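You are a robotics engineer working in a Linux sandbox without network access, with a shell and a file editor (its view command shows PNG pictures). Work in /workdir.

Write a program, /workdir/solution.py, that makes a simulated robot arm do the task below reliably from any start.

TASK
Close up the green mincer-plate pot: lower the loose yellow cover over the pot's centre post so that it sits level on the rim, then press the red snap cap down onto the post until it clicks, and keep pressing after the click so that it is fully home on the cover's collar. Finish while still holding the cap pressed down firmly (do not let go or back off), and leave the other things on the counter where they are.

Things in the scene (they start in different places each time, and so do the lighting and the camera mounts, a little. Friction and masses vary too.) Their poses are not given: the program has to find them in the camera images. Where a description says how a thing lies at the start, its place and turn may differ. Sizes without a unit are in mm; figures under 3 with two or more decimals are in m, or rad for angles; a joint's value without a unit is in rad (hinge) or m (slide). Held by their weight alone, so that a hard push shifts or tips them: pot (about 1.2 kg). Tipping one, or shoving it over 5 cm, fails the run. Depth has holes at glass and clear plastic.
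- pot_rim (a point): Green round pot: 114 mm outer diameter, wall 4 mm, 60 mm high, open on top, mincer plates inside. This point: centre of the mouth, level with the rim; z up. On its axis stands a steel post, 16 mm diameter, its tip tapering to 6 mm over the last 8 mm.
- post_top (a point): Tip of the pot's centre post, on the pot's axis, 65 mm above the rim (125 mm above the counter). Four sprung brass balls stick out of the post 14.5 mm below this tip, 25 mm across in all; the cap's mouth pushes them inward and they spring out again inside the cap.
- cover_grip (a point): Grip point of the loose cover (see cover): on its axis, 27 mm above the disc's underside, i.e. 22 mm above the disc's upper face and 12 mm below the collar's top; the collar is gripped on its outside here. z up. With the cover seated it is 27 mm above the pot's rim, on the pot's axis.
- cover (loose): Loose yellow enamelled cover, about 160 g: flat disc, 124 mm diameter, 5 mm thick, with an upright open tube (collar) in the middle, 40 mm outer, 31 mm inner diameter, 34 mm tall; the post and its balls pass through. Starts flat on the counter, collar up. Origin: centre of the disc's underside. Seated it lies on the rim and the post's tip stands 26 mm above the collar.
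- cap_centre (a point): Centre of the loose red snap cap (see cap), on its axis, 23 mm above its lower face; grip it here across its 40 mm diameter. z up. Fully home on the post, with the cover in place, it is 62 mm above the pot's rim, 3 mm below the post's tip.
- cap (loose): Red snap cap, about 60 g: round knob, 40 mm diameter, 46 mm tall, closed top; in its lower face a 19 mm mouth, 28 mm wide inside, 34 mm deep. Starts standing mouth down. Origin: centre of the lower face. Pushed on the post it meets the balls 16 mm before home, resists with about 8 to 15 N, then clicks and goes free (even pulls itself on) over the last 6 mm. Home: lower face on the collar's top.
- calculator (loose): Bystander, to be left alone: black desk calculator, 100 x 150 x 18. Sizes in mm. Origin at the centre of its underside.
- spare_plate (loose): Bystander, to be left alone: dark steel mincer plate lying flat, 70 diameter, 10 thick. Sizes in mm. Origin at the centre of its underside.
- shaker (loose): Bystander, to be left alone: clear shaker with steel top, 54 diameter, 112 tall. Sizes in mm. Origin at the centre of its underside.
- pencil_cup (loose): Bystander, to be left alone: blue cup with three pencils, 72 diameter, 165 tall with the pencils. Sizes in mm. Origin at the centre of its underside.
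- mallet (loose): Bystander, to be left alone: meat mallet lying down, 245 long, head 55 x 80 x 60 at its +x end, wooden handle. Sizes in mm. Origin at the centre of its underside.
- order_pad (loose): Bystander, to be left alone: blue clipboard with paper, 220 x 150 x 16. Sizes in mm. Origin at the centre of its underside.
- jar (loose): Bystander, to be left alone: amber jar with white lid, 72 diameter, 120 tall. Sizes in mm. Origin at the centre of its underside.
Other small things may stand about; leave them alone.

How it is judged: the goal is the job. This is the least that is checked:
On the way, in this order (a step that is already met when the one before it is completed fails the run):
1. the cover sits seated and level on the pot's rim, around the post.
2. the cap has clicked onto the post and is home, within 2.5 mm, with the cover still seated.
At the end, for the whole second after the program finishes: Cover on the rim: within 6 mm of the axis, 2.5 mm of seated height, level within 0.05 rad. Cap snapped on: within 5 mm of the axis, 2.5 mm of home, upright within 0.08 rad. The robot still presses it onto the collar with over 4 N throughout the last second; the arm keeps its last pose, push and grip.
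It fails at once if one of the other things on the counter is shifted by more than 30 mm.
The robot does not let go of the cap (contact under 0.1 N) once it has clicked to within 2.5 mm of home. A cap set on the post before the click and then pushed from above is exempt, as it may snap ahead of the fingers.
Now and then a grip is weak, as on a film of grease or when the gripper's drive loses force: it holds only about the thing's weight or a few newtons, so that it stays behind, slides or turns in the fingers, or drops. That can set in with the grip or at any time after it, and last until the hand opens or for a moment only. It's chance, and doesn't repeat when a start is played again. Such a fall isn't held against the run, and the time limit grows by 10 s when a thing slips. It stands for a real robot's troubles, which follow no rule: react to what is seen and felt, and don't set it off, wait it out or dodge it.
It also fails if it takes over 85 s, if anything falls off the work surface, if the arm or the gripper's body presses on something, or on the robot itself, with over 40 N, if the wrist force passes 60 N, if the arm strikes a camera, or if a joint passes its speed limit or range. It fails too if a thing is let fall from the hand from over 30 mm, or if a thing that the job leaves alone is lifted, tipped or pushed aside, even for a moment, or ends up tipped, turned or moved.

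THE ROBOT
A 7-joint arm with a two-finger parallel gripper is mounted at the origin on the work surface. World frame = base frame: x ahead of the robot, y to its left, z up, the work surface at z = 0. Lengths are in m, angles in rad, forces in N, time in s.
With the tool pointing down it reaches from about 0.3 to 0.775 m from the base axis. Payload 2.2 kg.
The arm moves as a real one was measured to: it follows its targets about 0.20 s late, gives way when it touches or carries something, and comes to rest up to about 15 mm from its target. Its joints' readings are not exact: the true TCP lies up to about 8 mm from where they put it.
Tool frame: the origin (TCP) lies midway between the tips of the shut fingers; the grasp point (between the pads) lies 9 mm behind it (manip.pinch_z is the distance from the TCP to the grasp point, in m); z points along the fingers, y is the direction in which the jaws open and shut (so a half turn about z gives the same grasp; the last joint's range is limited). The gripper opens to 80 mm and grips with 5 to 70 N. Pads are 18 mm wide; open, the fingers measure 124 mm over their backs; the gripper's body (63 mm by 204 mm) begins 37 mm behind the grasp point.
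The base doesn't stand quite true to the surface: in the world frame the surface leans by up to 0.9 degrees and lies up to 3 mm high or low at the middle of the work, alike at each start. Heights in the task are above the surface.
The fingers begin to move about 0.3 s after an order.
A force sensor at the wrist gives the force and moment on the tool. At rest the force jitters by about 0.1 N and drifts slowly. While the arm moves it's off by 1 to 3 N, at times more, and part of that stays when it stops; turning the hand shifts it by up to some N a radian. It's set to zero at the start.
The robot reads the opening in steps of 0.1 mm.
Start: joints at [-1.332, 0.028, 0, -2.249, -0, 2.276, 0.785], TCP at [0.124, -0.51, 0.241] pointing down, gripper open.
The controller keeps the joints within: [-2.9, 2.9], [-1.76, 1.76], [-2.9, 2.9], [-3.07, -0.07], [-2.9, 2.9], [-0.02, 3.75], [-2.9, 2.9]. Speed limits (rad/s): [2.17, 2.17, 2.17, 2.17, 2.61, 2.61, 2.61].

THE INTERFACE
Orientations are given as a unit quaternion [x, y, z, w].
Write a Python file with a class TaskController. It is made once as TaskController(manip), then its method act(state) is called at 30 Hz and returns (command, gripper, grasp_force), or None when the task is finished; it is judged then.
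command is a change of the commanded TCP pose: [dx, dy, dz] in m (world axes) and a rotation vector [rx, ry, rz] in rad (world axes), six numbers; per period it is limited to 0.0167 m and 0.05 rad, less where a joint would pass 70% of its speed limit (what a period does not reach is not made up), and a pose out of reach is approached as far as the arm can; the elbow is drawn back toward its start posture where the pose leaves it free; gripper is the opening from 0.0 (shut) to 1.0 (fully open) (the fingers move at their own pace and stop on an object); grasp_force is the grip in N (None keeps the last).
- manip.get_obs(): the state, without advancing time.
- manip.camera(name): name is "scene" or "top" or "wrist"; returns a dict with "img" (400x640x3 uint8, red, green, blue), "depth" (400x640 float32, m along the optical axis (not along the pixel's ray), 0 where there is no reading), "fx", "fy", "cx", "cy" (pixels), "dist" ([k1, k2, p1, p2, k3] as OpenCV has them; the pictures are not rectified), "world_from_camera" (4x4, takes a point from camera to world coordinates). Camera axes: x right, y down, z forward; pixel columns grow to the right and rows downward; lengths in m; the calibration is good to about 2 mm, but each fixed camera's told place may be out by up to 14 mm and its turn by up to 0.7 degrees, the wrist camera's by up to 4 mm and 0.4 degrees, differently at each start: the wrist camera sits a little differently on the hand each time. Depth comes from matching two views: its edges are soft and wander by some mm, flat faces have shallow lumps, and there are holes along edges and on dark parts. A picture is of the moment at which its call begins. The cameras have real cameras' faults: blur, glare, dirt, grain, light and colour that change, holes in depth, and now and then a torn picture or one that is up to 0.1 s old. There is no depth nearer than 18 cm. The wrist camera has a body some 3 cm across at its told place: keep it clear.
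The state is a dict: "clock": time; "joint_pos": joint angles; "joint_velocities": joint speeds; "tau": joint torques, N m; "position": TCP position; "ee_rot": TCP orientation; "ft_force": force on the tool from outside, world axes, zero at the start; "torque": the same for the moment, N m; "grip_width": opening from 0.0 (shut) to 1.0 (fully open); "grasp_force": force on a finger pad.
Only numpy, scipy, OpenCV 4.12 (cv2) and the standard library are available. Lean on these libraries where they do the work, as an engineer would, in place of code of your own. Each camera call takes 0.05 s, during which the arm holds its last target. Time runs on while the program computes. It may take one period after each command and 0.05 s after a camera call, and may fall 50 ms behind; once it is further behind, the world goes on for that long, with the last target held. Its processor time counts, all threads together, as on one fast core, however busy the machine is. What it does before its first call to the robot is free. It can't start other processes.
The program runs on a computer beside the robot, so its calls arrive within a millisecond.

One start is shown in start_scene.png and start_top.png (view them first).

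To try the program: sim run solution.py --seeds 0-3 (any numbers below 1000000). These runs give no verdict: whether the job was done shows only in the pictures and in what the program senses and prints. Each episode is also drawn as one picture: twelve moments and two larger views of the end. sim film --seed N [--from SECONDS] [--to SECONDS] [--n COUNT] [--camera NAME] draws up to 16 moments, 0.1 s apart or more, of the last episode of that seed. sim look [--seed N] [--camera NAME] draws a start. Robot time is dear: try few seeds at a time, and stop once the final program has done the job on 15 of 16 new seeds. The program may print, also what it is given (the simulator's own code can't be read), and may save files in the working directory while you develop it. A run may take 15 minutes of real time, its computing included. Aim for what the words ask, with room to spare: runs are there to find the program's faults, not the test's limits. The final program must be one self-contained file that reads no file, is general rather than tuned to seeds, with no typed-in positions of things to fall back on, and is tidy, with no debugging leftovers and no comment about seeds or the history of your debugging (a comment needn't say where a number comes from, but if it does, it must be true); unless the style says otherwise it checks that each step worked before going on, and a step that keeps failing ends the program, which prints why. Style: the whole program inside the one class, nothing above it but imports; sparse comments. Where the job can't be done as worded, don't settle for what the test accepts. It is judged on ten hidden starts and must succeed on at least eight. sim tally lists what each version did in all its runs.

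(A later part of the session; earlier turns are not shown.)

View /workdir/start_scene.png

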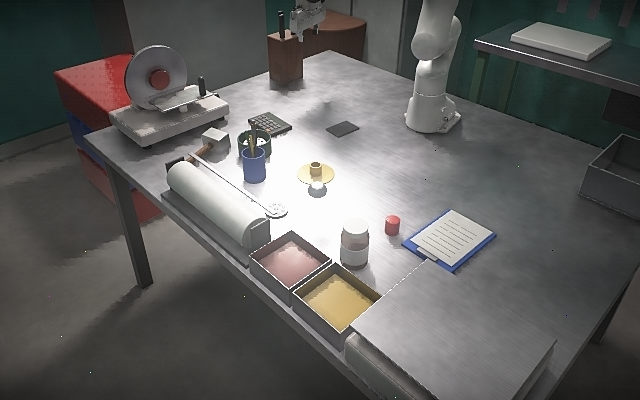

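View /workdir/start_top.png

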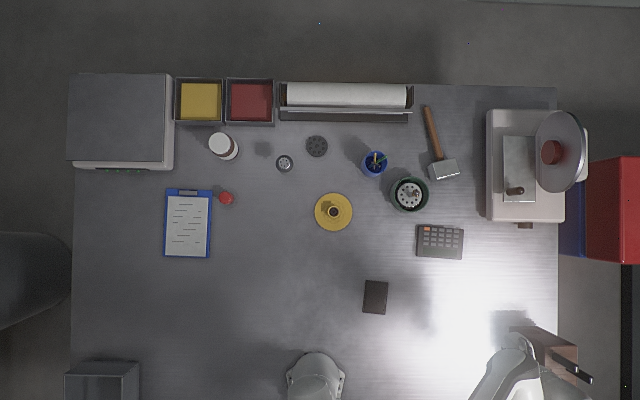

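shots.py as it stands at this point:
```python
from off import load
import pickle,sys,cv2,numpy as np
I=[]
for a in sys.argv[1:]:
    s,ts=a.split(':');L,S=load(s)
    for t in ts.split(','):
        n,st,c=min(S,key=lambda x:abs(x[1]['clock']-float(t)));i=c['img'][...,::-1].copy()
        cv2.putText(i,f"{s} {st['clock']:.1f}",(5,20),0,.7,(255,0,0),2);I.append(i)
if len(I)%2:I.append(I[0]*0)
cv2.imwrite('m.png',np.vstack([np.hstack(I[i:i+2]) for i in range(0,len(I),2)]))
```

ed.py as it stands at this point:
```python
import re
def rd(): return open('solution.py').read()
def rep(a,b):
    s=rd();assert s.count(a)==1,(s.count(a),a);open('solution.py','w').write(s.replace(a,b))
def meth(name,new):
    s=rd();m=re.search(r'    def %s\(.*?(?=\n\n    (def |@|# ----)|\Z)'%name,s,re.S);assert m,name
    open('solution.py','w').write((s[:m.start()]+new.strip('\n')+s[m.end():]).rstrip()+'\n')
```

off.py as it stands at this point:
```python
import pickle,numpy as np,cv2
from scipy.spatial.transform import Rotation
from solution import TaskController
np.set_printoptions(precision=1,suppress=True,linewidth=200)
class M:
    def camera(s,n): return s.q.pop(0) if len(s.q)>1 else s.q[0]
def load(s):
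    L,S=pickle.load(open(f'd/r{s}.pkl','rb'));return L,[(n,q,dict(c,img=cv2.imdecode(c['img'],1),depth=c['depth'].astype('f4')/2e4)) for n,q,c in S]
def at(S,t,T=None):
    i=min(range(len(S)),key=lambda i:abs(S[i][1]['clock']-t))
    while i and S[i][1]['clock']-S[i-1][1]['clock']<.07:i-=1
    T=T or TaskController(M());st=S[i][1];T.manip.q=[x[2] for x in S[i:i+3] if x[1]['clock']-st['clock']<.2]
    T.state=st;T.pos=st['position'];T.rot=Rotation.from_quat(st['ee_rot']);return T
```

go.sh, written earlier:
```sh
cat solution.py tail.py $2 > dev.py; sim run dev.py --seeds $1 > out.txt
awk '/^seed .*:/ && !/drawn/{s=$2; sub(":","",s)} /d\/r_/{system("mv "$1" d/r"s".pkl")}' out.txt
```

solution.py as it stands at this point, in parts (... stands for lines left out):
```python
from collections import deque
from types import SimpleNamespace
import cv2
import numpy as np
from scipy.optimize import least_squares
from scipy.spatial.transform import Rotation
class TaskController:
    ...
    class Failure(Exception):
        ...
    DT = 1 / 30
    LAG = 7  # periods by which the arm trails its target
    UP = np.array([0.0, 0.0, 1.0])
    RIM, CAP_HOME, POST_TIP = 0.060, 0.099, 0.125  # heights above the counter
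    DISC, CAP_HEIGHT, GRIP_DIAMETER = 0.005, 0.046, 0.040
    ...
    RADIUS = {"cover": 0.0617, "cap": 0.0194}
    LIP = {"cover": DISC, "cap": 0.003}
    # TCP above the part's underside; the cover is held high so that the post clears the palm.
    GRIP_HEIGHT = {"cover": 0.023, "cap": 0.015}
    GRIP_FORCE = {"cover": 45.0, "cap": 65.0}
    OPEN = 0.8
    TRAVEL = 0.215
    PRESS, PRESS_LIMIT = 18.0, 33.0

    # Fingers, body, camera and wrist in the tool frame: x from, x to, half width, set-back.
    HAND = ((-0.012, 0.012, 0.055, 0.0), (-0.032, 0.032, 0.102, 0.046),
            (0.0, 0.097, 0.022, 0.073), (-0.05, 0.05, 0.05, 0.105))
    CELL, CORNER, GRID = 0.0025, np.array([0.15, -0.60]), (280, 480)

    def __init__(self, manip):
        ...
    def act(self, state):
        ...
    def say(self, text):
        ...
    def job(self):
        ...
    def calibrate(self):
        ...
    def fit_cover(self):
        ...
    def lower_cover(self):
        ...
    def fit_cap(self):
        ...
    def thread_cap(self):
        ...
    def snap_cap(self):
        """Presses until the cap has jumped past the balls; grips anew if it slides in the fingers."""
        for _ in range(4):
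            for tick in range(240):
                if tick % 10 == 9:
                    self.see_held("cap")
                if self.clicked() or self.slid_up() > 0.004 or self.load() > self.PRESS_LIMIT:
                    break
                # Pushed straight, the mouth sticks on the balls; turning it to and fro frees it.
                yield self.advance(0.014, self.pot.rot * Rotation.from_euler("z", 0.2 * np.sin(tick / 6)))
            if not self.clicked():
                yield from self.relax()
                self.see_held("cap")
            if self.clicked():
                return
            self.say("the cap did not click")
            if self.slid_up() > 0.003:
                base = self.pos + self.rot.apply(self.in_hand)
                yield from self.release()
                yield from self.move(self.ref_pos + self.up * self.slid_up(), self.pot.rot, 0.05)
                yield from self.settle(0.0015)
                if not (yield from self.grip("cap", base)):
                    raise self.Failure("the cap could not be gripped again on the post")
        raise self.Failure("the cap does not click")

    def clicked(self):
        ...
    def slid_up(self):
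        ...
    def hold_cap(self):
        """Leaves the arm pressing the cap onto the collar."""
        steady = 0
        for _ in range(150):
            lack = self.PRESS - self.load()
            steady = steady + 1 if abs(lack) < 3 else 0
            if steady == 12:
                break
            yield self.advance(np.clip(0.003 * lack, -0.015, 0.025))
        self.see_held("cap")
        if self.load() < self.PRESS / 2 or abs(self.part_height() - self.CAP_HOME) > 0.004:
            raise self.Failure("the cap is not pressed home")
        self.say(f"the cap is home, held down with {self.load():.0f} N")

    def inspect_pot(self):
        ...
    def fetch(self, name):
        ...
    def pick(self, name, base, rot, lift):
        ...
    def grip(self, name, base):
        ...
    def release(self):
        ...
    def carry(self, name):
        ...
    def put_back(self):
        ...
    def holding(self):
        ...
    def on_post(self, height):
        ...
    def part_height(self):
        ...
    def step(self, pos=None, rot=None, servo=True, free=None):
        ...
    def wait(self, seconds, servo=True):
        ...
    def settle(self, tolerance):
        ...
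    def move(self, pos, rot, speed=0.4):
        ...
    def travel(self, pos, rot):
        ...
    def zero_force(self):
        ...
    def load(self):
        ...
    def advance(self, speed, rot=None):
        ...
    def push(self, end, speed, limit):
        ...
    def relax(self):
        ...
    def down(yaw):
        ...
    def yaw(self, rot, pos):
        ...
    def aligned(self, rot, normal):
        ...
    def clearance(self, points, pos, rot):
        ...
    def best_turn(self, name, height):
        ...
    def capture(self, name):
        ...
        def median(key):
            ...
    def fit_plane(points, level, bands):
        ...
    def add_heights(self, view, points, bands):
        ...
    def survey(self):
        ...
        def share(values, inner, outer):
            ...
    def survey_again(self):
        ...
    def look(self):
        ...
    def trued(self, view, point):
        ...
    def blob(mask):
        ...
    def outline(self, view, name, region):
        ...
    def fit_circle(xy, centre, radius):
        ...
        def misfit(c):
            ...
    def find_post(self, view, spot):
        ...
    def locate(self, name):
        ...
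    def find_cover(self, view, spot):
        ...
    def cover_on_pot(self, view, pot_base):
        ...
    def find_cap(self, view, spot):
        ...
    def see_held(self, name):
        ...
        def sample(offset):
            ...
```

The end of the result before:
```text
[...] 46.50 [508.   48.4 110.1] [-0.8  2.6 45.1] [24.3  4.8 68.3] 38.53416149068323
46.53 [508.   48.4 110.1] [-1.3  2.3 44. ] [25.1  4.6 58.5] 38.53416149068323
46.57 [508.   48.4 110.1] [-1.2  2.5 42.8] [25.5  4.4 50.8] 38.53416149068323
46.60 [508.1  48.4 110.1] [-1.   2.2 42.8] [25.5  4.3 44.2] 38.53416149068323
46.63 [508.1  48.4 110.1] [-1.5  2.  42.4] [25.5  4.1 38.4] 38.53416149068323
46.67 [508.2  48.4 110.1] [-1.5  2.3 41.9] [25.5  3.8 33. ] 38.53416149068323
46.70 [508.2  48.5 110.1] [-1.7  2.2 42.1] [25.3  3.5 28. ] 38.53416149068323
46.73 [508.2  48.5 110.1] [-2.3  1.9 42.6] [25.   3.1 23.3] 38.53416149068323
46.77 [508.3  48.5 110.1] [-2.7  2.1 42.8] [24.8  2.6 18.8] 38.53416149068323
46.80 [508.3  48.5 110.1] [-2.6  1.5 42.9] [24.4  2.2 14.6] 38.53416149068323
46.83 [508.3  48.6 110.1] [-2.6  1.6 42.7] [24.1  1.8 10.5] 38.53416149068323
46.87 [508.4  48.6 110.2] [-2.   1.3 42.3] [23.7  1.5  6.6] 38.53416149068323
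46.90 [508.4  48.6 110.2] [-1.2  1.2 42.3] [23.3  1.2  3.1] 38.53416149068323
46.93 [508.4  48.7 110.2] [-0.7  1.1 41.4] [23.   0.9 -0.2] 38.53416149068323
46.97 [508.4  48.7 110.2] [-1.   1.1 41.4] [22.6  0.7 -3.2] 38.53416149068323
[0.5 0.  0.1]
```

```bash
cd /workdir; cp d/r2.pkl d/rclick.pkl; cat > x4.py <<'E'
def fit_cover(s):
    s.pot=SimpleNamespace(base=np.zeros(3))
    yield from s.fetch('cap')
    r=Rotation.from_euler('y',-.9)*s.down(0)
    yield from s.travel(np.array([.45,.2,.2]),s.down(0))
    yield from s.move(np.array([.47,.2,.06]),r,.15);yield from s.settle(.002);s.zero_force()
    yield from s.push(np.array([.47,.2,.01]),.02,2.5)
    yield from s.release()
    yield from s.move(np.array([.47,.2,.13]),r,.15)
    for x,z,a in((.46,.13,0),(.52,.10,0),(.51,.055,.4),(.51,.04,.7)):
        yield from s.move(np.array([x,.2,z]),Rotation.from_euler('y',a)*s.down(0),.15)
        yield from s.look();s.say('shot')
    raise s.Failure('done')
TaskController.fit_cover=fit_cover
TaskController.calibrate=lambda s:iter(())
E
sh go.sh 2 x4.py; cat out.txt; python3 shots.py 2:$(grep shot out.txt | awk '{printf "%s,",$1}' | sed 's/,$//') click:49.9
```

View /workdir/m.png

```text
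seed 2: ran (33.58 s, 0.17 s of it while the program computed)
  peaks (forces smoothed over 0.04 s; joint_speed as a share of its limit): {'wrist_N': 3.45, 'joint_speed': 0.7}
  printed:
      0.0 s     .best_turn  0.030 1.75
      4.8 s     .locate {'base': '[ 575.9 -251.6    3.1]', 'normal': '[-23.6  22.2 999.5]', 'dbg': '[46.4 19.2]'} 
      6.5 s     .locate {'base': '[ 576.6 -251.5    3.4]', 'normal': '[-24.1  21.  999.5]', 'dbg': '[46.4 19.4]'} 
      8.5 s     .settle None [ 0.5 -0.1  0.5] [0.6 0.1 0.1]
      9.2 s     .see_held 0.0 [ 0.2 -0.1 14. ] [320.7] w 38.8 g 65 h 3.4 F [-2.1  1.5  0.8]
     10.3 s     .see_held 0.0 [ 0.2 -0.1 14. ] [352.7] w 38.8 g 65 h 21.9 F [-1.8  0.9 -0.7]
     17.2 s     .settle None [ 5.6  1.7 24.9] [  5.5 233.5   0.6]
     20.6 s     .push True h 9.8 F [-0.4 -0.2  3.2]
     25.7 s  shot
     28.0 s  shot
     30.6 s  shot
     32.1 s  shot
    Giving up: done
    d/r_927222260.pkl
seed 2 drawn, picture: /workdir/pics/film_23_2.png
1 run
```

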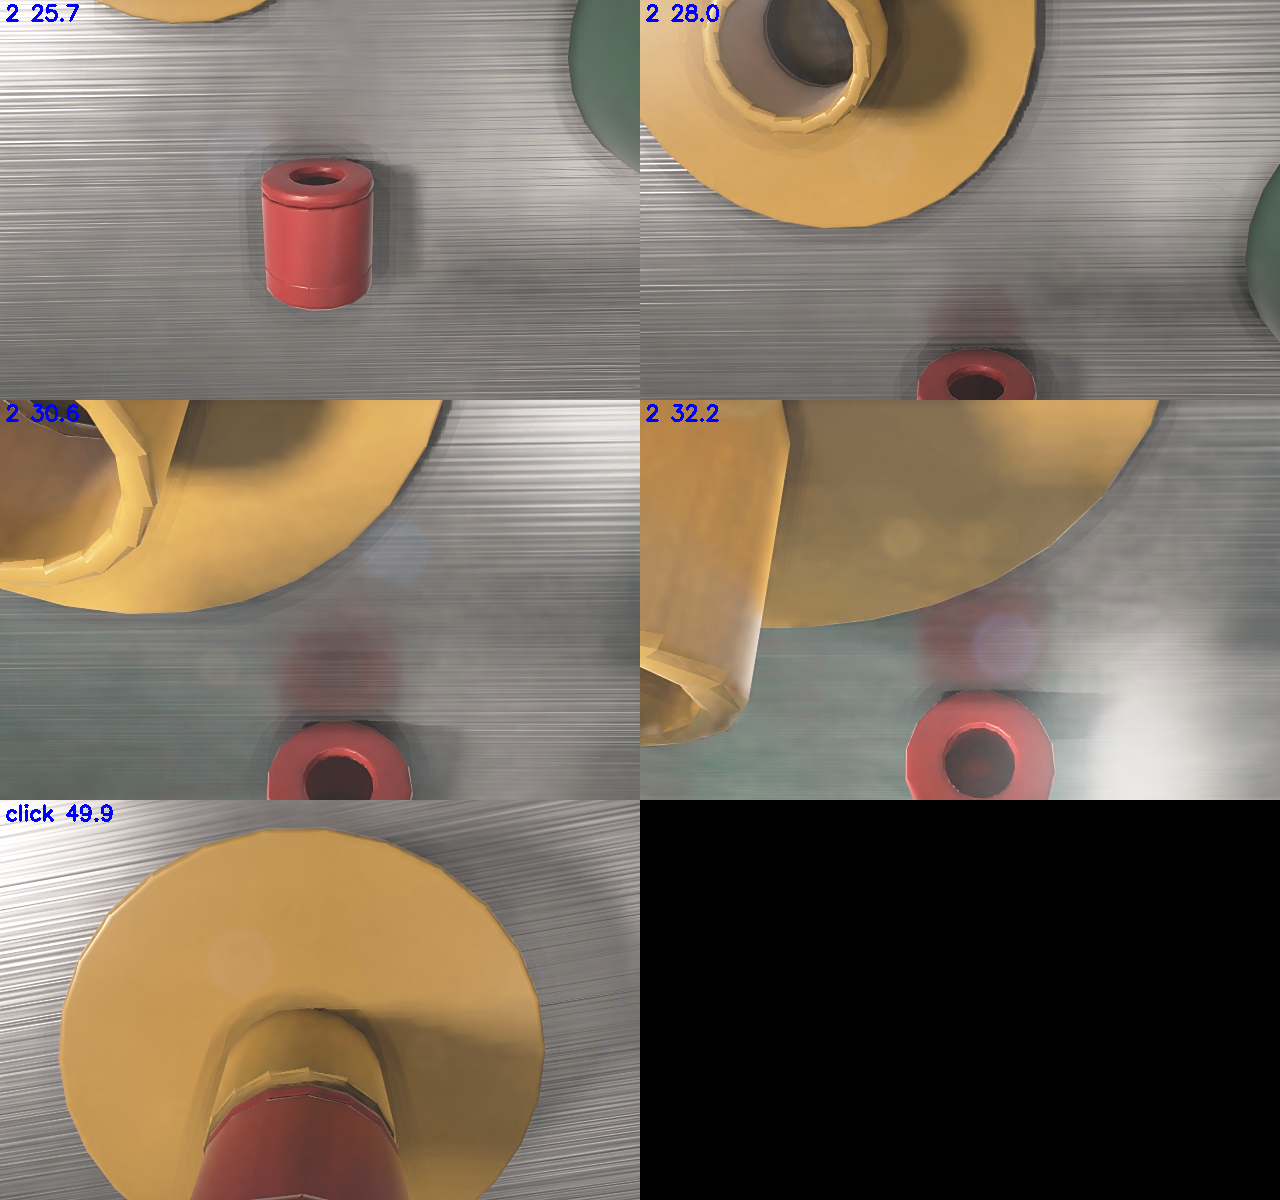

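```bash
cd /workdir; cat > p4.py <<'E'
from ed import *
meth('advance','''
    def advance(self, speed, goal=None):
        """One step downward, turning toward `goal` about the held part and giving way to side force."""
        rot = self.ref_rot
        if goal is not None:
            turn = (goal * rot.inv()).as_rotvec()
            rot = Rotation.from_rotvec(turn / max(1, np.linalg.norm(turn) / (0.2 * self.DT))) * rot
        pos = self.ref_pos + self.ref_rot.apply(self.in_hand) - rot.apply(self.in_hand)
        load = self.load()
        side = self.forces[-1] - self.tare - self.up * load
        touching = load > 1.5 or np.linalg.norm(side) > 2.0
        give = np.clip(0.004 * side, -0.012, 0.012) * touching
        free = np.eye(3) if touching else np.outer(self.up, self.up)
        command, *grip = self.step(pos + (give - self.up * speed) * self.DT, rot, free=free)

        # A vertical load also bends the arm outward and pitches the hand; lean against that.
        change = np.clip(0.3 * (max(load, 0.0) - self.borne), -1, 1)
        self.borne += change
        x, y = self.pos[:2] / (self.pos[:2] @ self.pos[:2])
        return (command + change * np.array([-0.00034 * x, -0.00034 * y, 0, -0.00135 * y, 0.00135 * x, 0]), *grip)
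''')
rep('''                # Pushed straight, the mouth sticks on the balls; turning it to and fro frees it.
                yield self.advance(0.014, self.pot.rot * Rotation.from_euler("z", 0.2 * np.sin(tick / 6)))
''','''                yield self.advance(0.016, self.pot.rot * Rotation.from_euler("x", self.TIP))
''')
rep("    PRESS, PRESS_LIMIT = 18.0, 33.0\n","    PRESS, PRESS_LIMIT = 18.0, 45.0\n    TIP = 0.27\n")
rep("if abs(lack) < 3 else 0","if abs(lack) < 3 and (self.rot * self.pot.rot.inv()).magnitude() < 0.015 else 0")
rep("-0.015, 0.025))","-0.015, 0.025), self.pot.rot)")
E
python3 p4.py; sh go.sh 1,2; cat > press.py <<'E'
from off import *
import sys
for s in sys.argv[1:]:
  L,S=load(s);print(s)
  for l in L[::6]:
    if l['clock']>L[-1]['clock']-7.5:print('%.2f'%l['clock'],l['position']*1e3,l['ft_force'],Rotation.from_quat(l['ee_rot']).apply([0,0,-1e3])[:2],l['rerr']*1e3,round(l['grip_width']*80,1))
E
grep -v -e best_turn -e locate -e settle -e 'g 45' out.txt; python3 press.py 1 2
```

```text
seed 1: ran (84.46 s, 0.33 s of it while the program computed)
  peaks (forces smoothed over 0.04 s; joint_speed as a share of its limit): {'wrist_N': 44.58, 'joint_speed': 0.26}
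  printed:
      5.1 s     .calibrate None [ -9.5   8.4 999.9] {'top': 1.0, 'wrist': 1.0023163289423003}
      9.1 s     .find_post [589.2 315.7   0.3] 
      9.1 s     .cover_on_pot None 
     23.6 s     .push False h 70.7 F [0.3 0.  0.8]
     24.2 s     .push True h 60.0 F [-0.4 -0.2  4.8]
     27.5 s     .find_post [589.1 314.6   0.4] 
     27.5 s     .cover_on_pot {'base': '[585.7 312.7  61.1]', 'normal': '[-25.1   1.7 999.7]', 'radius': '61.6', 'seated': 'True', 'dbg': '[ 0.5 -0.9  0.  60.4  0.3]'} 
     27.5 s  the cover is seated
     34.3 s     .see_held 0.0 [-0.3 -3.  14.3] [284.9] w 39.1 g 65 h -0.9 F [ 0.9 -1.2  2.8]
     35.3 s     .see_held 0.0 [-0.3 -3.  14.3] [258.] w 39.1 g 65 h 16.8 F [ 1.5 -1.2  1.7]
     38.6 s     .see_held 0.0 [-0.3 -3.  14.3] [324.7] w 39.1 g 65 h 169.2 F [1.3 0.4 0.9]
     40.6 s     .push False h 118.0 F [-0.2  0.1  0.5]
     40.9 s     .see_held 0.5 [-0.3 -3.  13.8] [300.4] w 39.1 g 65 h 116.6 F [-1.2 -0.4  3.1]
     41.4 s     .see_held 0.5 [-0.3 -3.  13.8] [279.4] w 39.1 g 65 h 116.2 F [-2.3 -1.3  7.6]
     41.9 s     .see_held 0.5 [-0.3 -3.  13.8] [236.4] w 39.1 g 65 h 114.8 F [-1.5 -2.1  9.5]
     42.4 s     .see_held 0.5 [-0.3 -3.  13.8] [203.5] w 39.1 g 65 h 114.4 F [ 0.3 -0.5 10.2]
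     42.8 s     .see_held 0.5 [-0.3 -3.  13.8] [187.9] w 39.1 g 65 h 114.0 F [-0.5 -0.8 12.2]
     43.3 s     .see_held 0.5 [-0.3 -3.  13.8] [179.6] w 39.1 g 65 h 113.8 F [-0.8 -0.5 14.9]
     43.8 s     .see_held 0.5 [-0.3 -3.  13.8] [180.7] w 39.1 g 65 h 113.6 F [-0.1 -0.5 17.1]
     44.3 s     .see_held 0.5 [-0.3 -3.  13.8] [176.8] w 39.1 g 65 h 113.4 F [-0.3 -0.4 20.2]
     44.8 s     .see_held 0.5 [-0.3 -3.  13.8] [178.] w 39.1 g 65 h 113.1 F [-0.8 -0.6 22.9]
     45.2 s     .see_held 0.5 [-0.3 -3.  13.8] [179.8] w 39.1 g 65 h 112.9 F [-0.3 -0.1 24.9]
     45.7 s     .see_held 0.5 [-0.3 -3.  13.8] [175.1] w 39.1 g 65 h 112.6 F [ 0.1 -0.2 27.9]
     46.2 s     .see_held 0.5 [-0.3 -3.  13.8] [174.4] w 39.1 g 65 h 112.5 F [-0.2  0.  30.7]
     46.7 s     .see_held 0.5 [-0.3 -3.  13.8] [177.3] w 39.1 g 65 h 112.1 F [-1.7  0.1 33.7]
     47.2 s     .see_held 0.5 [-0.3 -3.  13.8] [177.] w 39.1 g 65 h 111.9 F [-1.9 -0.2 36.5]
     47.7 s     .see_held 0.5 [-0.3 -3.  13.8] [175.9] w 39.1 g 65 h 111.5 F [ 0.1  1.2 38.4]
     48.1 s     .see_held 0.5 [-0.3 -3.  13.8] [176.] w 39.1 g 65 h 110.8 F [ 0.4  1.  40.6]
     48.6 s     .see_held 0.5 [-0.3 -3.  13.8] [170.7] w 39.1 g 65 h 110.4 F [-1.7 -0.2 44.1]
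     51.8 s     .see_held 0.5 [-0.3 -3.  13.8] [189.] w 39.1 g 65 h 116.3 F [ 0.3 -0.   2. ]
     51.8 s  the cap did not click
     52.3 s     .see_held 0.5 [-0.3 -3.  13.8] [189.1] w 39.1 g 65 h 116.5 F [0.3 0.2 2.1]
     52.8 s     .see_held 1.1 [ 0.1 -3.  13.3] [191.7] w 39.1 g 65 h 116.9 F [0.3 0.3 3. ]
     53.2 s     .see_held 1.1 [ 0.1 -3.  13.3] [190.] w 39.1 g 65 h 116.5 F [0.7 0.7 4.5]
     53.7 s     .see_held 1.1 [ 0.1 -3.  13.3] [190.] w 39.1 g 65 h 116.1 F [0.8 0.9 6.9]
     54.2 s     .see_held 1.1 [ 0.1 -3.  13.3] [188.3] w 39.1 g 65 h 115.0 F [0.3 0.7 9.6]
     54.7 s     .see_held 1.1 [ 0.1 -3.  13.3] [187.6] w 39.1 g 65 h 114.7 F [ 0.2  0.7 11.3]
     55.2 s     .see_held 1.1 [ 0.1 -3.  13.3] [188.] w 39.1 g 65 h 114.4 F [-0.1  0.6 14.2]
     55.6 s     .see_held 0.5 [-0.3 -3.  13.8] [179.4] w 39.1 g 65 h 113.7 F [-0.5  0.2 16.9]
     56.1 s     .see_held 0.5 [-0.3 -3.  13.8] [176.5] w 39.1 g 65 h 113.5 F [-1.2 -0.1 19.7]
     56.6 s     .see_held 0.5 [-0.3 -3.  13.8] [174.] w 39.1 g 65 h 113.2 F [-1.6 -0.2 22.3]
     57.1 s     .see_held 0.4 [-0.7 -3.  14.3] [175.7] w 39.1 g 65 h 112.5 F [-2.3 -0.2 25.6]
     57.6 s     .see_held 0.4 [-0.7 -3.  14.3] [178.9] w 39.1 g 65 h 111.9 F [-2.3 -0.4 30. ]
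     58.1 s     .see_held 0.4 [-0.7 -3.  14.3] [172.7] w 39.1 g 65 h 111.6 F [-1.6 -0.3 33.3]
     58.5 s     .see_held 0.4 [-0.7 -3.  14.3] [173.5] w 39.1 g 65 h 111.5 F [-1.  -0.1 35.7]
     59.0 s     .see_held 0.6 [-0.7 -3.  14.8] [175.5] w 39.1 g 65 h 110.5 F [-1.2 -0.4 38. ]
     59.5 s     .see_held 0.6 [-0.7 -3.  14.8] [174.2] w 39.1 g 65 h 110.4 F [-0.9 -0.1 40.4]
     60.0 s     .see_held 0.6 [-0.7 -3.  14.8] [178.5] w 39.1 g 65 h 110.3 F [-0.5  0.1 42. ]
     60.5 s     .see_held 0.6 [-0.7 -3.  14.8] [179.9] w 39.1 g 65 h 110.2 F [-0.2 -0.  43.5]
     63.4 s     .see_held 0.6 [-0.7 -3.  14.8] [189.8] w 39.1 g 65 h 114.4 F [1.1 0.5 2. ]
     63.4 s  the cap did not click
     63.9 s     .see_held 0.6 [-0.7 -3.  14.8] [188.5] w 39.1 g 65 h 115.0 F [0.7 0.2 3.3]
     64.4 s     .see_held 0.6 [-0.7 -3.  14.8] [194.1] w 39.1 g 65 h 114.7 F [0.  0.4 6.1]
     64.8 s     .see_held 0.6 [-0.7 -3.  14.8] [192.2] w 39.1 g 65 h 114.4 F [-0.3  0.8  8.9]
     65.3 s     .see_held 0.6 [-0.7 -3.  14.8] [185.7] w 39.1 g 65 h 113.4 F [-0.   0.8 10.8]
     65.8 s     .see_held 0.6 [-0.7 -3.  14.8] [184.1] w 39.1 g 65 h 113.1 F [-0.1  0.4 13.4]
     66.3 s     .see_held 1.3 [-1.1 -3.  15.3] [176.9] w 39.1 g 65 h 112.4 F [ 0.   0.3 15.8]
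     66.8 s     .see_held 1.3 [-1.1 -3.  15.3] [178.8] w 39.1 g 65 h 112.1 F [-0.4  0.1 18.2]
     67.3 s     .see_held 1.9 [-1.5 -3.  15.8] [174.9] w 39.1 g 65 h 111.4 F [-1.2 -0.4 21. ]
     67.8 s     .see_held 1.9 [-1.5 -3.  15.8] [177.7] w 39.1 g 65 h 111.2 F [-2.1 -0.9 23.8]
     68.2 s     .see_held 1.9 [-1.5 -3.  15.8] [177.6] w 39.1 g 65 h 110.7 F [-2.3 -0.8 28.4]
     68.7 s     .see_held 1.9 [-1.5 -3.  15.8] [175.7] w 39.1 g 65 h 110.4 F [-1.9 -0.7 32.1]
     69.2 s     .see_held 1.9 [-1.5 -3.  15.8] [178.9] w 39.1 g 65 h 110.0 F [-1.8 -0.  34.4]
     69.7 s     .see_held 1.9 [-1.5 -3.  15.8] [178.2] w 39.1 g 65 h 109.8 F [-1.2  0.2 36.7]
     70.2 s     .see_held 3.0 [-1.9 -3.  16.8] [177.5] w 39.1 g 65 h 108.7 F [-0.6  0.3 38.5]
     70.7 s     .see_held 3.0 [-1.9 -3.  16.8] [181.3] w 39.1 g 65 h 108.6 F [-0.   0.6 39.8]
     71.1 s     .see_held 3.0 [-1.9 -3.  16.8] [174.2] w 39.1 g 65 h 108.4 F [ 0.   0.3 43.1]
     71.6 s     .see_held 3.0 [-1.9 -3.  16.8] [174.4] w 39.1 g 65 h 107.8 F [-0.2  0.3 45.9]
     75.0 s     .see_held 3.0 [-1.9 -3.  16.8] [186.9] w 39.1 g 65 h 113.4 F [-0.8 -0.3  2. ]
     75.0 s  the cap did not click
     75.4 s     .see_held 3.0 [-1.9 -3.  16.8] [190.8] w 39.1 g 65 h 114.0 F [-0.3 -0.3  1.2]
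     75.9 s     .see_held 3.0 [-1.9 -3.  16.8] [189.6] w 39.1 g 65 h 113.9 F [-0.1  0.1  2. ]
     76.4 s     .see_held 3.0 [-1.9 -3.  16.8] [191.7] w 39.1 g 65 h 113.4 F [-0.6  0.6  4. ]
     76.9 s     .see_held 3.0 [-1.9 -3.  16.8] [188.4] w 39.1 g 65 h 112.8 F [-0.2  0.5  6.6]
     77.3 s     .see_held 3.0 [-1.9 -3.  16.8] [185.6] w 39.1 g 65 h 112.3 F [-0.1  1.3  8.2]
     77.8 s     .see_held 3.0 [-1.9 -3.  16.8] [185.5] w 39.1 g 65 h 111.4 F [-0.   0.5 10.9]
     78.3 s     .see_held 3.0 [-1.9 -3.  16.8] [180.3] w 39.1 g 65 h 111.2 F [-0.6  0.  13.5]
     78.8 s     .see_held 3.0 [-1.9 -3.  16.8] [183.2] w 39.1 g 65 h 110.8 F [-1.2 -0.2 17.1]
     79.3 s     .see_held 3.0 [-1.9 -3.  16.8] [174.8] w 39.1 g 65 h 110.5 F [-1.2 -0.  20.7]
     79.8 s     .see_held 3.0 [-1.9 -3.  16.8] [177.7] w 39.1 g 65 h 110.1 F [-1.2 -0.2 24.2]
     80.2 s     .see_held 3.0 [-1.9 -3.  16.8] [176.1] w 39.1 g 65 h 109.9 F [-1.3  0.1 27.3]
     80.7 s     .see_held 3.0 [-1.9 -3.  16.8] [178.8] w 39.1 g 65 h 109.7 F [-1.3 -0.1 30.1]
     81.2 s     .see_held 3.0 [-1.9 -3.  16.8] [177.] w 39.1 g 65 h 109.3 F [-0.2  0.6 31.1]
     81.7 s     .see_held 3.0 [-1.9 -3.  16.8] [180.2] w 39.1 g 65 h 109.2 F [ 0.1  1.  32.5]
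     82.2 s     .see_held 3.0 [-1.9 -3.  16.8] [177.1] w 39.1 g 65 h 109.1 F [ 0.   0.4 34.9]
     82.7 s     .see_held 3.0 [-1.9 -3.  16.8] [175.1] w 39.1 g 65 h 108.9 F [-0.2  0.1 37.8]
    d/r_210495776.pkl
seed 2: ran (81.96 s, 0.41 s of it while the program computed)
  peaks (forces smoothed over 0.04 s; joint_speed as a share of its limit): {'wrist_N': 44.92, 'joint_speed': 0.58}
  printed:
      6.7 s     .calibrate None [  -9.3    1.2 1000. ] {'top': 1.0, 'wrist': 0.9972768939487449}
      8.8 s     .find_post [520.5  45.    0.9] 
      8.8 s     .cover_on_pot None 
     21.4 s     .push False h 70.7 F [ 0.4  0.3 -0.4]
     22.2 s     .push True h 59.0 F [-0.4 -0.1  4.2]
     25.5 s     .find_post [520.3  44.7   1. ] 
     25.5 s     .cover_on_pot {'base': '[516.   47.2  61.5]', 'normal': '[-25.8  13.9 999.6]', 'radius': '61.6', 'seated': 'True', 'dbg': '[ 0.  -0.3  0.  60.2  0.5]'} 
     25.5 s  the cover is seated
     32.5 s     .see_held 0.0 [ 0.4 -0.1 14.1] [320.9] w 38.8 g 65 h 1.8 F [-1.8  0.4  1.4]
     33.6 s     .see_held 0.0 [ 0.4 -0.1 14.1] [341.1] w 38.8 g 65 h 20.1 F [-1.7  0.2  1.1]
     37.3 s     .see_held 0.5 [ 0.4 -0.1 13.6] [342.1] w 38.8 g 65 h 173.7 F [0.7 0.5 1. ]
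     39.7 s     .push False h 117.9 F [-0.5 -0.1  0.6]
     40.0 s     .see_held 0.5 [ 0.4 -0.1 13.6] [340.9] w 38.8 g 65 h 115.9 F [-1.4 -0.6  2.9]
     40.5 s     .see_held 0.5 [ 0.4 -0.1 13.6] [332.8] w 38.8 g 65 h 115.3 F [-2.  -0.5  6. ]
     41.0 s     .see_held 0.5 [ 0.4 -0.1 13.6] [328.5] w 38.8 g 65 h 114.0 F [-1.3 -0.1  8.5]
     41.4 s     .see_held 0.6 [ 0.  -0.1 14.6] [333.8] w 38.8 g 65 h 112.2 F [-0.1 -0.4 10.9]
     41.9 s     .see_held 0.6 [ 0.  -0.1 14.6] [336.3] w 38.8 g 65 h 111.7 F [ 0.4  0.1 13.7]
     42.4 s     .see_held 0.6 [ 0.  -0.1 14.6] [335.7] w 38.8 g 65 h 111.4 F [ 0.2 -0.4 17.5]
     42.9 s     .see_held 0.6 [ 0.  -0.1 14.6] [336.7] w 38.8 g 65 h 111.1 F [-0.  -0.2 20.6]
     43.4 s     .see_held 0.6 [ 0.  -0.1 14.6] [335.6] w 38.8 g 65 h 110.9 F [-0.2 -0.2 23.5]
     43.9 s     .see_held 0.6 [ 0.  -0.1 14.6] [334.5] w 38.8 g 65 h 110.7 F [-0.1 -0.1 26.5]
     44.3 s     .see_held 0.6 [ 0.  -0.1 14.6] [333.3] w 38.8 g 65 h 110.6 F [-0.4 -0.2 29.5]
     44.8 s     .see_held 0.6 [ 0.  -0.1 14.6] [338.] w 38.8 g 65 h 110.2 F [-0.6 -0.2 32.4]
     45.3 s     .see_held 0.6 [ 0.  -0.1 14.6] [338.8] w 38.8 g 65 h 110.0 F [-1.1 -0.1 35.4]
     45.8 s     .see_held 0.6 [ 0.  -0.1 14.6] [338.4] w 38.8 g 65 h 109.8 F [-0.3 -0.1 38. ]
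     46.3 s     .see_held 0.6 [ 0.  -0.1 14.6] [338.6] w 38.8 g 65 h 109.5 F [ 0.5  0.4 39.1]
     46.8 s     .see_held 0.6 [ 0.  -0.1 14.6] [337.8] w 38.8 g 65 h 108.9 F [-2.1 -0.  44.4]
     49.4 s     .see_held 0.6 [ 0.  -0.1 14.6] [332.] w 38.8 g 65 h 113.0 F [-0.7  0.   1.8]
     49.4 s  the cap did not click
     49.9 s     .see_held 0.6 [ 0.  -0.1 14.6] [333.5] w 38.8 g 65 h 113.7 F [-0.2  0.5  2.3]
     50.3 s     .see_held 0.6 [ 0.  -0.1 14.6] [336.4] w 38.8 g 65 h 113.5 F [0.4 0.6 3.6]
     50.8 s     .see_held 0.6 [ 0.  -0.1 14.6] [337.] w 38.8 g 65 h 113.3 F [0.3 0.4 5.6]
     51.3 s     .see_held 0.6 [ 0.  -0.1 14.6] [339.3] w 38.8 g 65 h 112.3 F [0.5 0.6 8.2]
     51.8 s     .see_held 0.6 [ 0.  -0.1 14.6] [338.6] w 38.8 g 65 h 112.0 F [ 0.9  0.6 10.9]
     52.3 s     .see_held 0.6 [ 0.  -0.1 14.6] [336.5] w 38.8 g 65 h 111.6 F [ 0.   0.4 14.8]
     52.8 s     .see_held 0.6 [ 0.  -0.1 14.6] [337.] w 38.8 g 65 h 111.4 F [-0.3 -0.2 17.9]
     53.2 s     .see_held 0.6 [ 0.  -0.1 14.6] [335.3] w 38.8 g 65 h 111.2 F [-0.4 -0.2 21. ]
     53.7 s     .see_held 0.6 [ 0.  -0.1 14.6] [336.3] w 38.8 g 65 h 110.9 F [ 0.2  0.5 23. ]
     54.2 s     .see_held 0.6 [ 0.  -0.1 14.6] [336.3] w 38.8 g 65 h 110.6 F [-0.5  0.2 26.8]
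     54.7 s     .see_held 0.6 [ 0.  -0.1 14.6] [335.8] w 38.8 g 65 h 110.5 F [-0.5  0.1 29.8]
     55.2 s     .see_held 0.6 [ 0.  -0.1 14.6] [332.4] w 38.8 g 65 h 110.2 F [-0.6  0.1 32.9]
     55.7 s     .see_held 0.6 [ 0.  -0.1 14.6] [338.4] w 38.8 g 65 h 109.8 F [-1.6  0.1 35.9]
     56.1 s     .see_held 0.6 [ 0.  -0.1 14.6] [338.4] w 38.8 g 65 h 109.6 F [ 0.5  1.2 35.8]
     56.6 s     .see_held 0.6 [ 0.  -0.1 14.6] [338.8] w 38.8 g 65 h 109.2 F [-0.1  0.1 41.3]
     57.1 s     .see_held 0.6 [ 0.  -0.1 14.6] [337.3] w 38.8 g 65 h 109.1 F [-0.6 -0.1 44.5]
     59.8 s     .see_held 0.6 [ 0.  -0.1 14.6] [336.7] w 38.8 g 65 h 113.0 F [-0.4 -0.8  1.9]
     59.8 s  the cap did not click
     60.2 s     .see_held 0.6 [ 0.  -0.1 14.6] [334.3] w 38.8 g 65 h 113.6 F [-0.4 -0.2  3.1]
     60.7 s     .see_held 0.6 [ 0.  -0.1 14.6] [332.8] w 38.8 g 65 h 113.4 F [ 0.3 -0.2  4.2]
     61.2 s     .see_held 0.6 [ 0.  -0.1 14.6] [331.8] w 38.8 g 65 h 113.1 F [ 0.7 -0.   5. ]
     61.7 s     .see_held 0.6 [ 0.  -0.1 14.6] [336.9] w 38.8 g 65 h 112.4 F [0.8 0.3 7.7]
     62.1 s     .see_held 0.6 [ 0.  -0.1 14.6] [335.1] w 38.8 g 65 h 112.0 F [ 1.1  1.  11. ]
     62.6 s     .see_held 0.6 [ 0.  -0.1 14.6] [336.8] w 38.8 g 65 h 111.7 F [ 0.7  0.8 14.3]
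     63.1 s     .see_held 0.6 [ 0.  -0.1 14.6] [335.7] w 38.8 g 65 h 111.4 F [-0.2  0.3 18.2]
     63.6 s     .see_held 0.6 [ 0.  -0.1 14.6] [335.] w 38.8 g 65 h 111.2 F [-0.4  0.2 21.5]
     64.1 s     .see_held 0.6 [ 0.  -0.1 14.6] [335.1] w 38.8 g 65 h 110.9 F [-0.8  0.2 24.4]
     64.6 s     .see_held 0.6 [ 0.  -0.1 14.6] [334.7] w 38.8 g 65 h 110.6 F [-0.9  0.1 27.6]
     65.0 s     .see_held 0.6 [ 0.  -0.1 14.6] [335.8] w 38.8 g 65 h 110.4 F [-0.8  0.2 30.5]
     65.5 s     .see_held 0.6 [ 0.  -0.1 14.6] [337.7] w 38.8 g 65 h 110.3 F [-0.9  0.  33.7]
     66.0 s     .see_held 0.6 [ 0.  -0.1 14.6] [337.4] w 38.8 g 65 h 109.5 F [-1.  -0.  36.9]
     66.5 s     .see_held 0.6 [ 0.  -0.1 14.6] [336.9] w 38.8 g 65 h 109.2 F [-0.7 -0.6 38.7]
     67.0 s     .see_held 0.6 [ 0.  -0.1 14.6] [338.9] w 38.8 g 65 h 109.0 F [-1.2 -0.2 41.8]
     69.9 s     .see_held 0.6 [ 0.  -0.1 14.6] [331.1] w 38.8 g 65 h 113.0 F [-0.6 -0.5  1.9]
     69.9 s  the cap did not click
     70.3 s     .see_held 0.6 [ 0.  -0.1 14.6] [334.4] w 38.8 g 65 h 113.6 F [-0.1 -0.   2.3]
     70.8 s     .see_held 0.6 [ 0.  -0.1 14.6] [331.5] w 38.8 g 65 h 113.5 F [0.4 0.3 3.8]
     71.3 s     .see_held 0.6 [ 0.  -0.1 14.6] [334.1] w 38.8 g 65 h 113.3 F [0.4 0.6 5.5]
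     71.8 s     .see_held 0.6 [ 0.  -0.1 14.6] [335.5] w 38.8 g 65 h 112.3 F [0.8 0.8 8.2]
     72.3 s     .see_held 0.6 [ 0.  -0.1 14.6] [334.6] w 38.8 g 65 h 112.0 F [ 1.1  0.2 11.5]
     72.8 s     .see_held 0.6 [ 0.  -0.1 14.6] [337.] w 38.8 g 65 h 111.7 F [ 0.4  0.1 14.9]
     73.2 s     .see_held 0.6 [ 0.  -0.1 14.6] [335.2] w 38.8 g 65 h 111.4 F [ 0.1  0.  17.7]
     73.7 s     .see_held 0.6 [ 0.  -0.1 14.6] [335.8] w 38.8 g 65 h 111.2 F [-0.3 -0.2 21.1]
     74.2 s     .see_held 0.6 [ 0.  -0.1 14.6] [335.1] w 38.8 g 65 h 111.0 F [-0.3  0.  24. ]
     74.7 s     .see_held 0.6 [ 0.  -0.1 14.6] [336.2] w 38.8 g 65 h 110.7 F [-0.7  0.2 27.2]
     75.2 s     .see_held 0.6 [ 0.  -0.1 14.6] [334.6] w 38.8 g 65 h 110.4 F [-0.3  0.  29.6]
     75.7 s     .see_held 0.6 [ 0.  -0.1 14.6] [336.] w 38.8 g 65 h 110.3 F [-0.7  0.  32.7]
     76.1 s     .see_held 0.6 [ 0.  -0.1 14.6] [336.5] w 38.8 g 65 h 110.1 F [-0.5  0.1 35.8]
     76.6 s     .see_held 0.6 [ 0.  -0.1 14.6] [337.7] w 38.8 g 65 h 109.6 F [ 0.8  1.  36.7]
     77.1 s     .see_held 0.6 [ 0.  -0.1 14.6] [338.1] w 38.8 g 65 h 109.1 F [-0.8  0.  41.4]
     77.6 s     .see_held 0.6 [ 0.  -0.1 14.6] [336.7] w 38.8 g 65 h 109.0 F [-1.6  0.2 44.7]
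     80.2 s     .see_held 0.6 [ 0.  -0.1 14.6] [330.3] w 38.8 g 65 h 112.9 F [-1.1 -0.3  1.9]
     80.2 s  the cap did not click
    Giving up: the cap does not click
    d/r_204810878.pkl
seed 1 drawn, picture: /workdir/pics/film_25_1.png
seed 2 drawn, picture: /workdir/pics/film_25_2.png
2 run
1
75.63 [587.2 305.3 130.2] [0.2 5.9 0.8] [  75.2 -246. ] [-0.4  0.5  1. ] 39.1
75.83 [587.2 305.2 130.2] [0.2 6.1 0.9] [  75.2 -246. ] [-0.3  0.4  1.3] 39.1
76.18 [587.2 305.2 129.9] [0.2 6.2 2. ] [  75.6 -245.9] [-0.4  0.8  1.5] 39.1
76.38 [587.  305.2 129.6] [-0.2  6.7  3.3] [  76.1 -245.8] [-0.6  1.3  1.5] 39.1
76.73 [586.9 305.2 129.2] [-0.   6.6  4.8] [  76.6 -245.6] [-0.7  1.8  1.7] 39.1
77.08 [586.7 305.3 128.9] [0.1 6.5 6.5] [  77.2 -245.4] [-0.9  2.3  1.9] 39.1
77.28 [586.6 305.4 128.7] [0.3 6.6 7.9] [  77.5 -245.3] [-1.   2.7  2. ] 39.1
77.63 [586.1 305.6 127.7] [0.9 7.  8.6] [  79.  -244.9] [-1.4  4.1  2.6] 39.1
77.83 [586.1 305.7 127.6] [ 0.4  6.6 10.2] [  78.9 -244.9] [-1.4  4.   2.6] 39.1
78.18 [586.2 305.7 127.4] [-0.   6.2 11.8] [  78.5 -245. ] [-1.3  3.6  2.5] 39.1
78.53 [586.3 305.8 127.2] [-0.3  6.  13.8] [  77.7 -245.2] [-1.2  2.8  2.3] 39.1
78.73 [586.3 305.8 127. ] [-0.6  5.9 15.8] [  77.  -245.2] [-1.1  2.1  2.1] 39.1
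79.08 [586.3 305.8 126.9] [-0.8  5.9 17.9] [  76.4 -245.2] [-1.1  1.6  1.9] 39.1
79.28 [586.3 305.8 126.7] [-0.8  6.1 20.1] [  75.4 -245.3] [-1.   0.6  1.7] 39.1
79.63 [586.2 305.8 126.4] [-0.8  5.9 22.1] [  74.9 -245.3] [-1.   0.1  1.5] 39.1
79.98 [586.1 305.8 126.3] [-1.   6.  24.3] [  74.6 -245.3] [-1.1 -0.2  1.4] 39.1
80.18 [586.1 305.8 126.2] [-0.9  6.2 26.2] [  74.4 -245.3] [-1.1 -0.4  1.3] 39.1
80.53 [586.  305.8 126.1] [-0.5  6.1 27.7] [  73.1 -245.5] [-0.9 -1.7  1.1] 39.1
80.73 [585.9 305.8 125.9] [-0.8  6.  29.4] [  72.7 -245.5] [-0.9 -2.   0.9] 39.1
81.08 [585.8 305.9 125.6] [ 0.2  6.6 30. ] [  71.3 -245.7] [-0.7 -3.4  0.6] 39.1
81.43 [585.8 305.9 125.5] [ 0.2  6.7 31. ] [  71.2 -245.7] [-0.7 -3.5  0.6] 39.1
81.63 [585.7 305.9 125.4] [ 0.5  6.8 31.7] [  71.4 -245.7] [-0.7 -3.4  0.6] 39.1
81.98 [585.6 305.9 125.3] [ 0.5  6.9 32.6] [  71.5 -245.6] [-0.8 -3.2  0.6] 39.1
82.18 [585.6 305.9 125.3] [ 0.5  6.4 34.2] [  71.6 -245.7] [-0.8 -3.1  0.5] 39.1
82.53 [585.6 305.9 125.2] [ 0.3  6.2 36. ] [  71.8 -245.7] [-0.7 -2.8  0.4] 39.1
82.88 [585.5 305.9 125. ] [ 0.4  5.9 37.8] [  72.  -245.8] [-0.6 -2.6  0.3] 39.1
2
73.04 [512.9  41.4 126.9] [-0.   2.  15.3] [   0.5 -252.9] [ 0.9  0.2 -0.2] 38.8
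73.24 [513.   41.4 126.7] [-0.2  1.9 16.9] [   1.7 -253.4] [ 1.4  1.4 -0.1] 38.8
73.59 [513.   41.4 126.6] [-0.6  1.8 19. ] [   2.9 -253.9] [2.  2.6 0. ] 38.8
73.94 [513.   41.4 126.5] [-0.6  1.9 20.8] [   3.2 -254. ] [2.  2.9 0. ] 38.8
74.14 [513.   41.5 126.4] [-0.5  1.9 22.5] [   3.3 -254. ] [2.1 3.  0. ] 38.8
74.49 [513.1  41.5 126.2] [-0.9  1.9 24.4] [   3.5 -254.1] [2.1 3.2 0. ] 38.8
74.69 [513.   41.5 126. ] [-1.1  2.1 26.4] [   3.8 -254.1] [2.2 3.6 0.1] 38.8
75.04 [513.1  41.6 125.8] [-0.6  2.1 27.7] [   4.3 -254.3] [2.3 4.  0.2] 38.8
75.39 [513.1  41.7 125.7] [-0.8  2.  29.5] [   4.4 -254.3] [2.3 4.1 0.2] 38.8
75.59 [513.   41.7 125.6] [-1.   2.1 31.3] [   4.5 -254.3] [2.3 4.2 0.2] 38.8
75.94 [513.   41.7 125.5] [-1.   2.  33.2] [   4.7 -254.3] [2.4 4.4 0.2] 38.8
76.14 [513.   41.7 125.4] [-0.9  2.  35.1] [   4.9 -254.4] [2.4 4.6 0.3] 38.8
76.49 [513.   41.7 125.3] [-0.9  1.9 36.9] [   5.1 -254.4] [2.4 4.8 0.2] 38.8
76.84 [513.1  41.9 124.6] [-0.9  2.  38. ] [   6.2 -254.7] [2.7 5.9 0.6] 38.8
77.04 [513.1  41.9 124.5] [-0.9  1.8 39.8] [   6.4 -254.7] [2.8 6.  0.5] 38.8
77.39 [513.1  41.9 124.4] [-1.4  2.1 41.8] [   6.3 -254.7] [2.7 6.1 0.3] 38.8
77.59 [513.1  41.9 124.3] [-2.   2.1 43.9] [   6.2 -254.6] [ 2.6  6.2 -0.4] 38.8
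77.94 [513.1  41.9 124.3] [-2.2  1.9 45.2] [   6.4 -253.7] [ 1.7  6.5 -0.8] 38.8
78.14 [513.1  42.  124.4] [-0.9  2.  40.7] [   6.9 -251.5] [-0.5  7.  -0.9] 38.8
78.34 [513.1  42.  124.6] [-0.5  1.7 35.6] [   6.8 -250.9] [-1.2  6.7 -0.4] 38.8
78.54 [513.1  42.  124.9] [-0.6  1.5 31.7] [   5.3 -250.3] [-1.8  5.2 -0.4] 38.8
78.74 [513.1  42.  125.2] [ 0.   2.  25.8] [   1.9 -248.9] [-3.2  1.7 -0.7] 38.8
78.94 [513.2  41.9 125.9] [ 0.5  1.1 22.2] [  -1.4 -247.8] [-4.4 -1.5 -1. ] 38.8
79.14 [513.3  41.8 126.3] [-0.2  1.6 17.8] [  -2.4 -247.5] [-4.7 -2.6 -1.1] 38.8
79.34 [513.3  41.8 126.6] [-0.3  1.2 13.4] [  -2.9 -247.4] [-4.8 -3.1 -1.1] 38.8
79.54 [513.5  41.7 127. ] [-0.5  1.5  9.2] [  -3.7 -247.3] [-4.9 -3.9 -1.3] 38.8
79.74 [513.6  41.6 127.4] [-0.6  1.5  5.2] [  -4.5 -247.1] [-5.1 -4.7 -1.3] 38.8
79.94 [513.7  41.5 127.8] [-1.2  1.2  3.1] [  -5.2 -247.1] [-5.1 -5.4 -1.4] 38.8
80.14 [513.8  41.5 128.1] [-1.4  1.6  1.4] [  -5.9 -247. ] [-5.2 -6.4 -0.2] 38.8
```

```bash
cd /workdir; cat > snap.py <<'E'
import numpy as np,sys
from scipy.optimize import minimize
from multiprocessing import Pool
K,KC,T=9.5,9.,5.
a=np.linspace(0,2*np.pi,48,endpoint=False)
ring=np.vstack([np.c_[9.5*np.cos(a),9.5*np.sin(a),0*a+z] for z in(0,T)])
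def Rm(v):
    t=np.hypot(*v)+1e-12;x,y=np.array(v)/t;W=np.array([[0,0,y],[0,0,-x],[-y,x,0]]);return np.eye(3)+np.sin(t)*W+(1-np.cos(t))*W@W
def E(q,R,F,d):
    p=q[:3];c=q[3:];b=(d*(6.5-c)[:,None]-p)@R
    rho=np.hypot(b[:,0],b[:,1]);dz=np.maximum(0,np.maximum(-b[:,2],b[:,2]-T))
    pen=np.maximum(0,6-np.hypot(np.maximum(0,9.5-rho),dz))
    w=ring@R.T+p;rp=8-np.clip(w[:,2]-6.5,0,20)*5/8;pp=np.maximum(0,rp-np.hypot(w[:,0],w[:,1]))
    return .5*K*(c**2).sum()+50*(np.minimum(c,0)**2).sum()+.5*KC*(pen**2).sum()+10*(pp**2).sum()-F@p
def run(path,phi):
    d=np.array([[np.cos(phi+i*np.pi/2),np.sin(phi+i*np.pi/2),0] for i in range(4)]);q=np.r_[.01,.01,5.5,0,0,0,0]
    for i,(tl,F) in enumerate(path):
        R=Rm(tl)
        for _ in range(60):
            n=minimize(E,q,args=(R,np.array(F,float),d),bounds=[(x-.25,x+.25) for x in q],method='L-BFGS-B').x
            e=abs(n-q).max();q=n
            if e<.2 or q[2]<-7:break
        if q[2]<-7: return 'F%.0f t%.2f'%(-F[2],tl[0])
    return 'stuck%.1f'%q[2]
def ramp(t,F,s=0):return [((x,0),(0,0,-3)) for x in np.linspace(0,t,6)]+[((t,0),(0,s*f,-f)) for f in np.arange(3,F+.1,1.5)]
C={}
for t in(0,.15,.27,.4,.5):
  for s in(0,.3,-.3): C['fixed',t,s]=ramp(t,70,s)
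for t in(.2,.3,.4):
  for F in(21,30,39):
    for s in(0,1):
      C['rock',t,F,s]=ramp(t,F,s*t)+[((t*np.cos(u),0),(0,s*t*np.cos(u)*F,-F)) for u in np.linspace(0,6.3,40)]
    C['cone',t,F]=ramp(t,F)+[((t*np.cos(u),t*np.sin(u)),(0,0,-F)) for u in np.linspace(0,6.3,40)]
def f(k):return k,[run(C[k],p) for p in(0.02,.39,.77)]
if __name__=='__main__':
  for r in Pool(4).imap(f,C):print(*r)
E
time OMP_NUM_THREADS=1 python3 snap.py
```

```text
('fixed', 0, 0) ['F26 t0.00', 'F26 t0.00', 'F26 t0.00']
('fixed', 0, 0.3) ['F27 t0.00', 'F27 t0.00', 'F27 t0.00']
('fixed', 0, -0.3) ['F27 t0.00', 'F27 t0.00', 'F27 t0.00']
('fixed', 0.15, 0) ['F27 t0.15', 'F27 t0.15', 'F27 t0.15']
('fixed', 0.15, 0.3) ['F24 t0.15', 'F24 t0.15', 'F24 t0.15']
('fixed', 0.15, -0.3) ['F28 t0.15', 'F28 t0.15', 'F28 t0.15']
('fixed', 0.27, 0) ['F21 t0.27', 'F22 t0.27', 'F22 t0.27']
('fixed', 0.27, 0.3) ['F21 t0.27', 'F21 t0.27', 'F21 t0.27']
('fixed', 0.27, -0.3) ['F24 t0.27', 'F24 t0.27', 'F24 t0.27']
('fixed', 0.4, 0) ['F21 t0.40', 'F20 t0.40', 'F18 t0.40']
('fixed', 0.4, 0.3) ['F18 t0.40', 'F18 t0.40', 'F15 t0.40']
('fixed', 0.4, -0.3) ['F27 t0.40', 'F24 t0.40', 'F21 t0.40']
('fixed', 0.5, 0) ['F58 t0.50', 'F57 t0.50', 'F57 t0.50']
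('fixed', 0.5, 0.3) ['F54 t0.50', 'F54 t0.50', 'F54 t0.50']
('fixed', 0.5, -0.3) ['F66 t0.50', 'F66 t0.50', 'F64 t0.50']
('rock', 0.2, 21, 0) ['stuck3.1', 'stuck3.1', 'stuck3.1']
('rock', 0.2, 21, 1) ['stuck3.1', 'stuck3.1', 'stuck3.1']
('cone', 0.2, 21) ['stuck3.1', 'stuck3.1', 'stuck3.1']
('rock', 0.2, 30, 0) ['F26 t0.20', 'F26 t0.20', 'F26 t0.20']
('rock', 0.2, 30, 1) ['F24 t0.20', 'F26 t0.20', 'F24 t0.20']
('cone', 0.2, 30) ['F26 t0.20', 'F26 t0.20', 'F26 t0.20']
('rock', 0.2, 39, 0) ['F26 t0.20', 'F26 t0.20', 'F26 t0.20']
('rock', 0.2, 39, 1) ['F24 t0.20', 'F26 t0.20', 'F24 t0.20']
('cone', 0.2, 39) ['F26 t0.20', 'F26 t0.20', 'F26 t0.20']
('rock', 0.3, 21, 0) ['F20 t0.30', 'F20 t0.30', 'F21 t0.30']
('rock', 0.3, 21, 1) ['F18 t0.30', 'F20 t0.30', 'F20 t0.30']
('cone', 0.3, 21) ['F20 t0.30', 'F20 t0.30', 'F21 t0.30']
('rock', 0.3, 30, 0) ['F20 t0.30', 'F20 t0.30', 'F21 t0.30']
('rock', 0.3, 30, 1) ['F18 t0.30', 'F20 t0.30', 'F20 t0.30']
('cone', 0.3, 30) ['F20 t0.30', 'F20 t0.30', 'F21 t0.30']
('rock', 0.3, 39, 0) ['F20 t0.30', 'F20 t0.30', 'F21 t0.30']
('rock', 0.3, 39, 1) ['F18 t0.30', 'F20 t0.30', 'F20 t0.30']
('cone', 0.3, 39) ['F20 t0.30', 'F20 t0.30', 'F21 t0.30']
('rock', 0.4, 21, 0) ['F21 t0.40', 'F20 t0.40', 'F18 t0.40']
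('rock', 0.4, 21, 1) ['F18 t0.40', 'F16 t0.40', 'F14 t0.40']
('cone', 0.4, 21) ['F21 t0.40', 'F20 t0.40', 'F18 t0.40']
('rock', 0.4, 30, 0) ['F21 t0.40', 'F20 t0.40', 'F18 t0.40']
('rock', 0.4, 30, 1) ['F18 t0.40', 'F16 t0.40', 'F14 t0.40']
('cone', 0.4, 30) ['F21 t0.40', 'F20 t0.40', 'F18 t0.40']
('rock', 0.4, 39, 0) ['F21 t0.40', 'F20 t0.40', 'F18 t0.40']
('rock', 0.4, 39, 1) ['F18 t0.40', 'F16 t0.40', 'F14 t0.40']
('cone', 0.4, 39) ['F21 t0.40', 'F20 t0.40', 'F18 t0.40']

real	0m13.014s
user	0m47.312s
sys	0m0.160s
```

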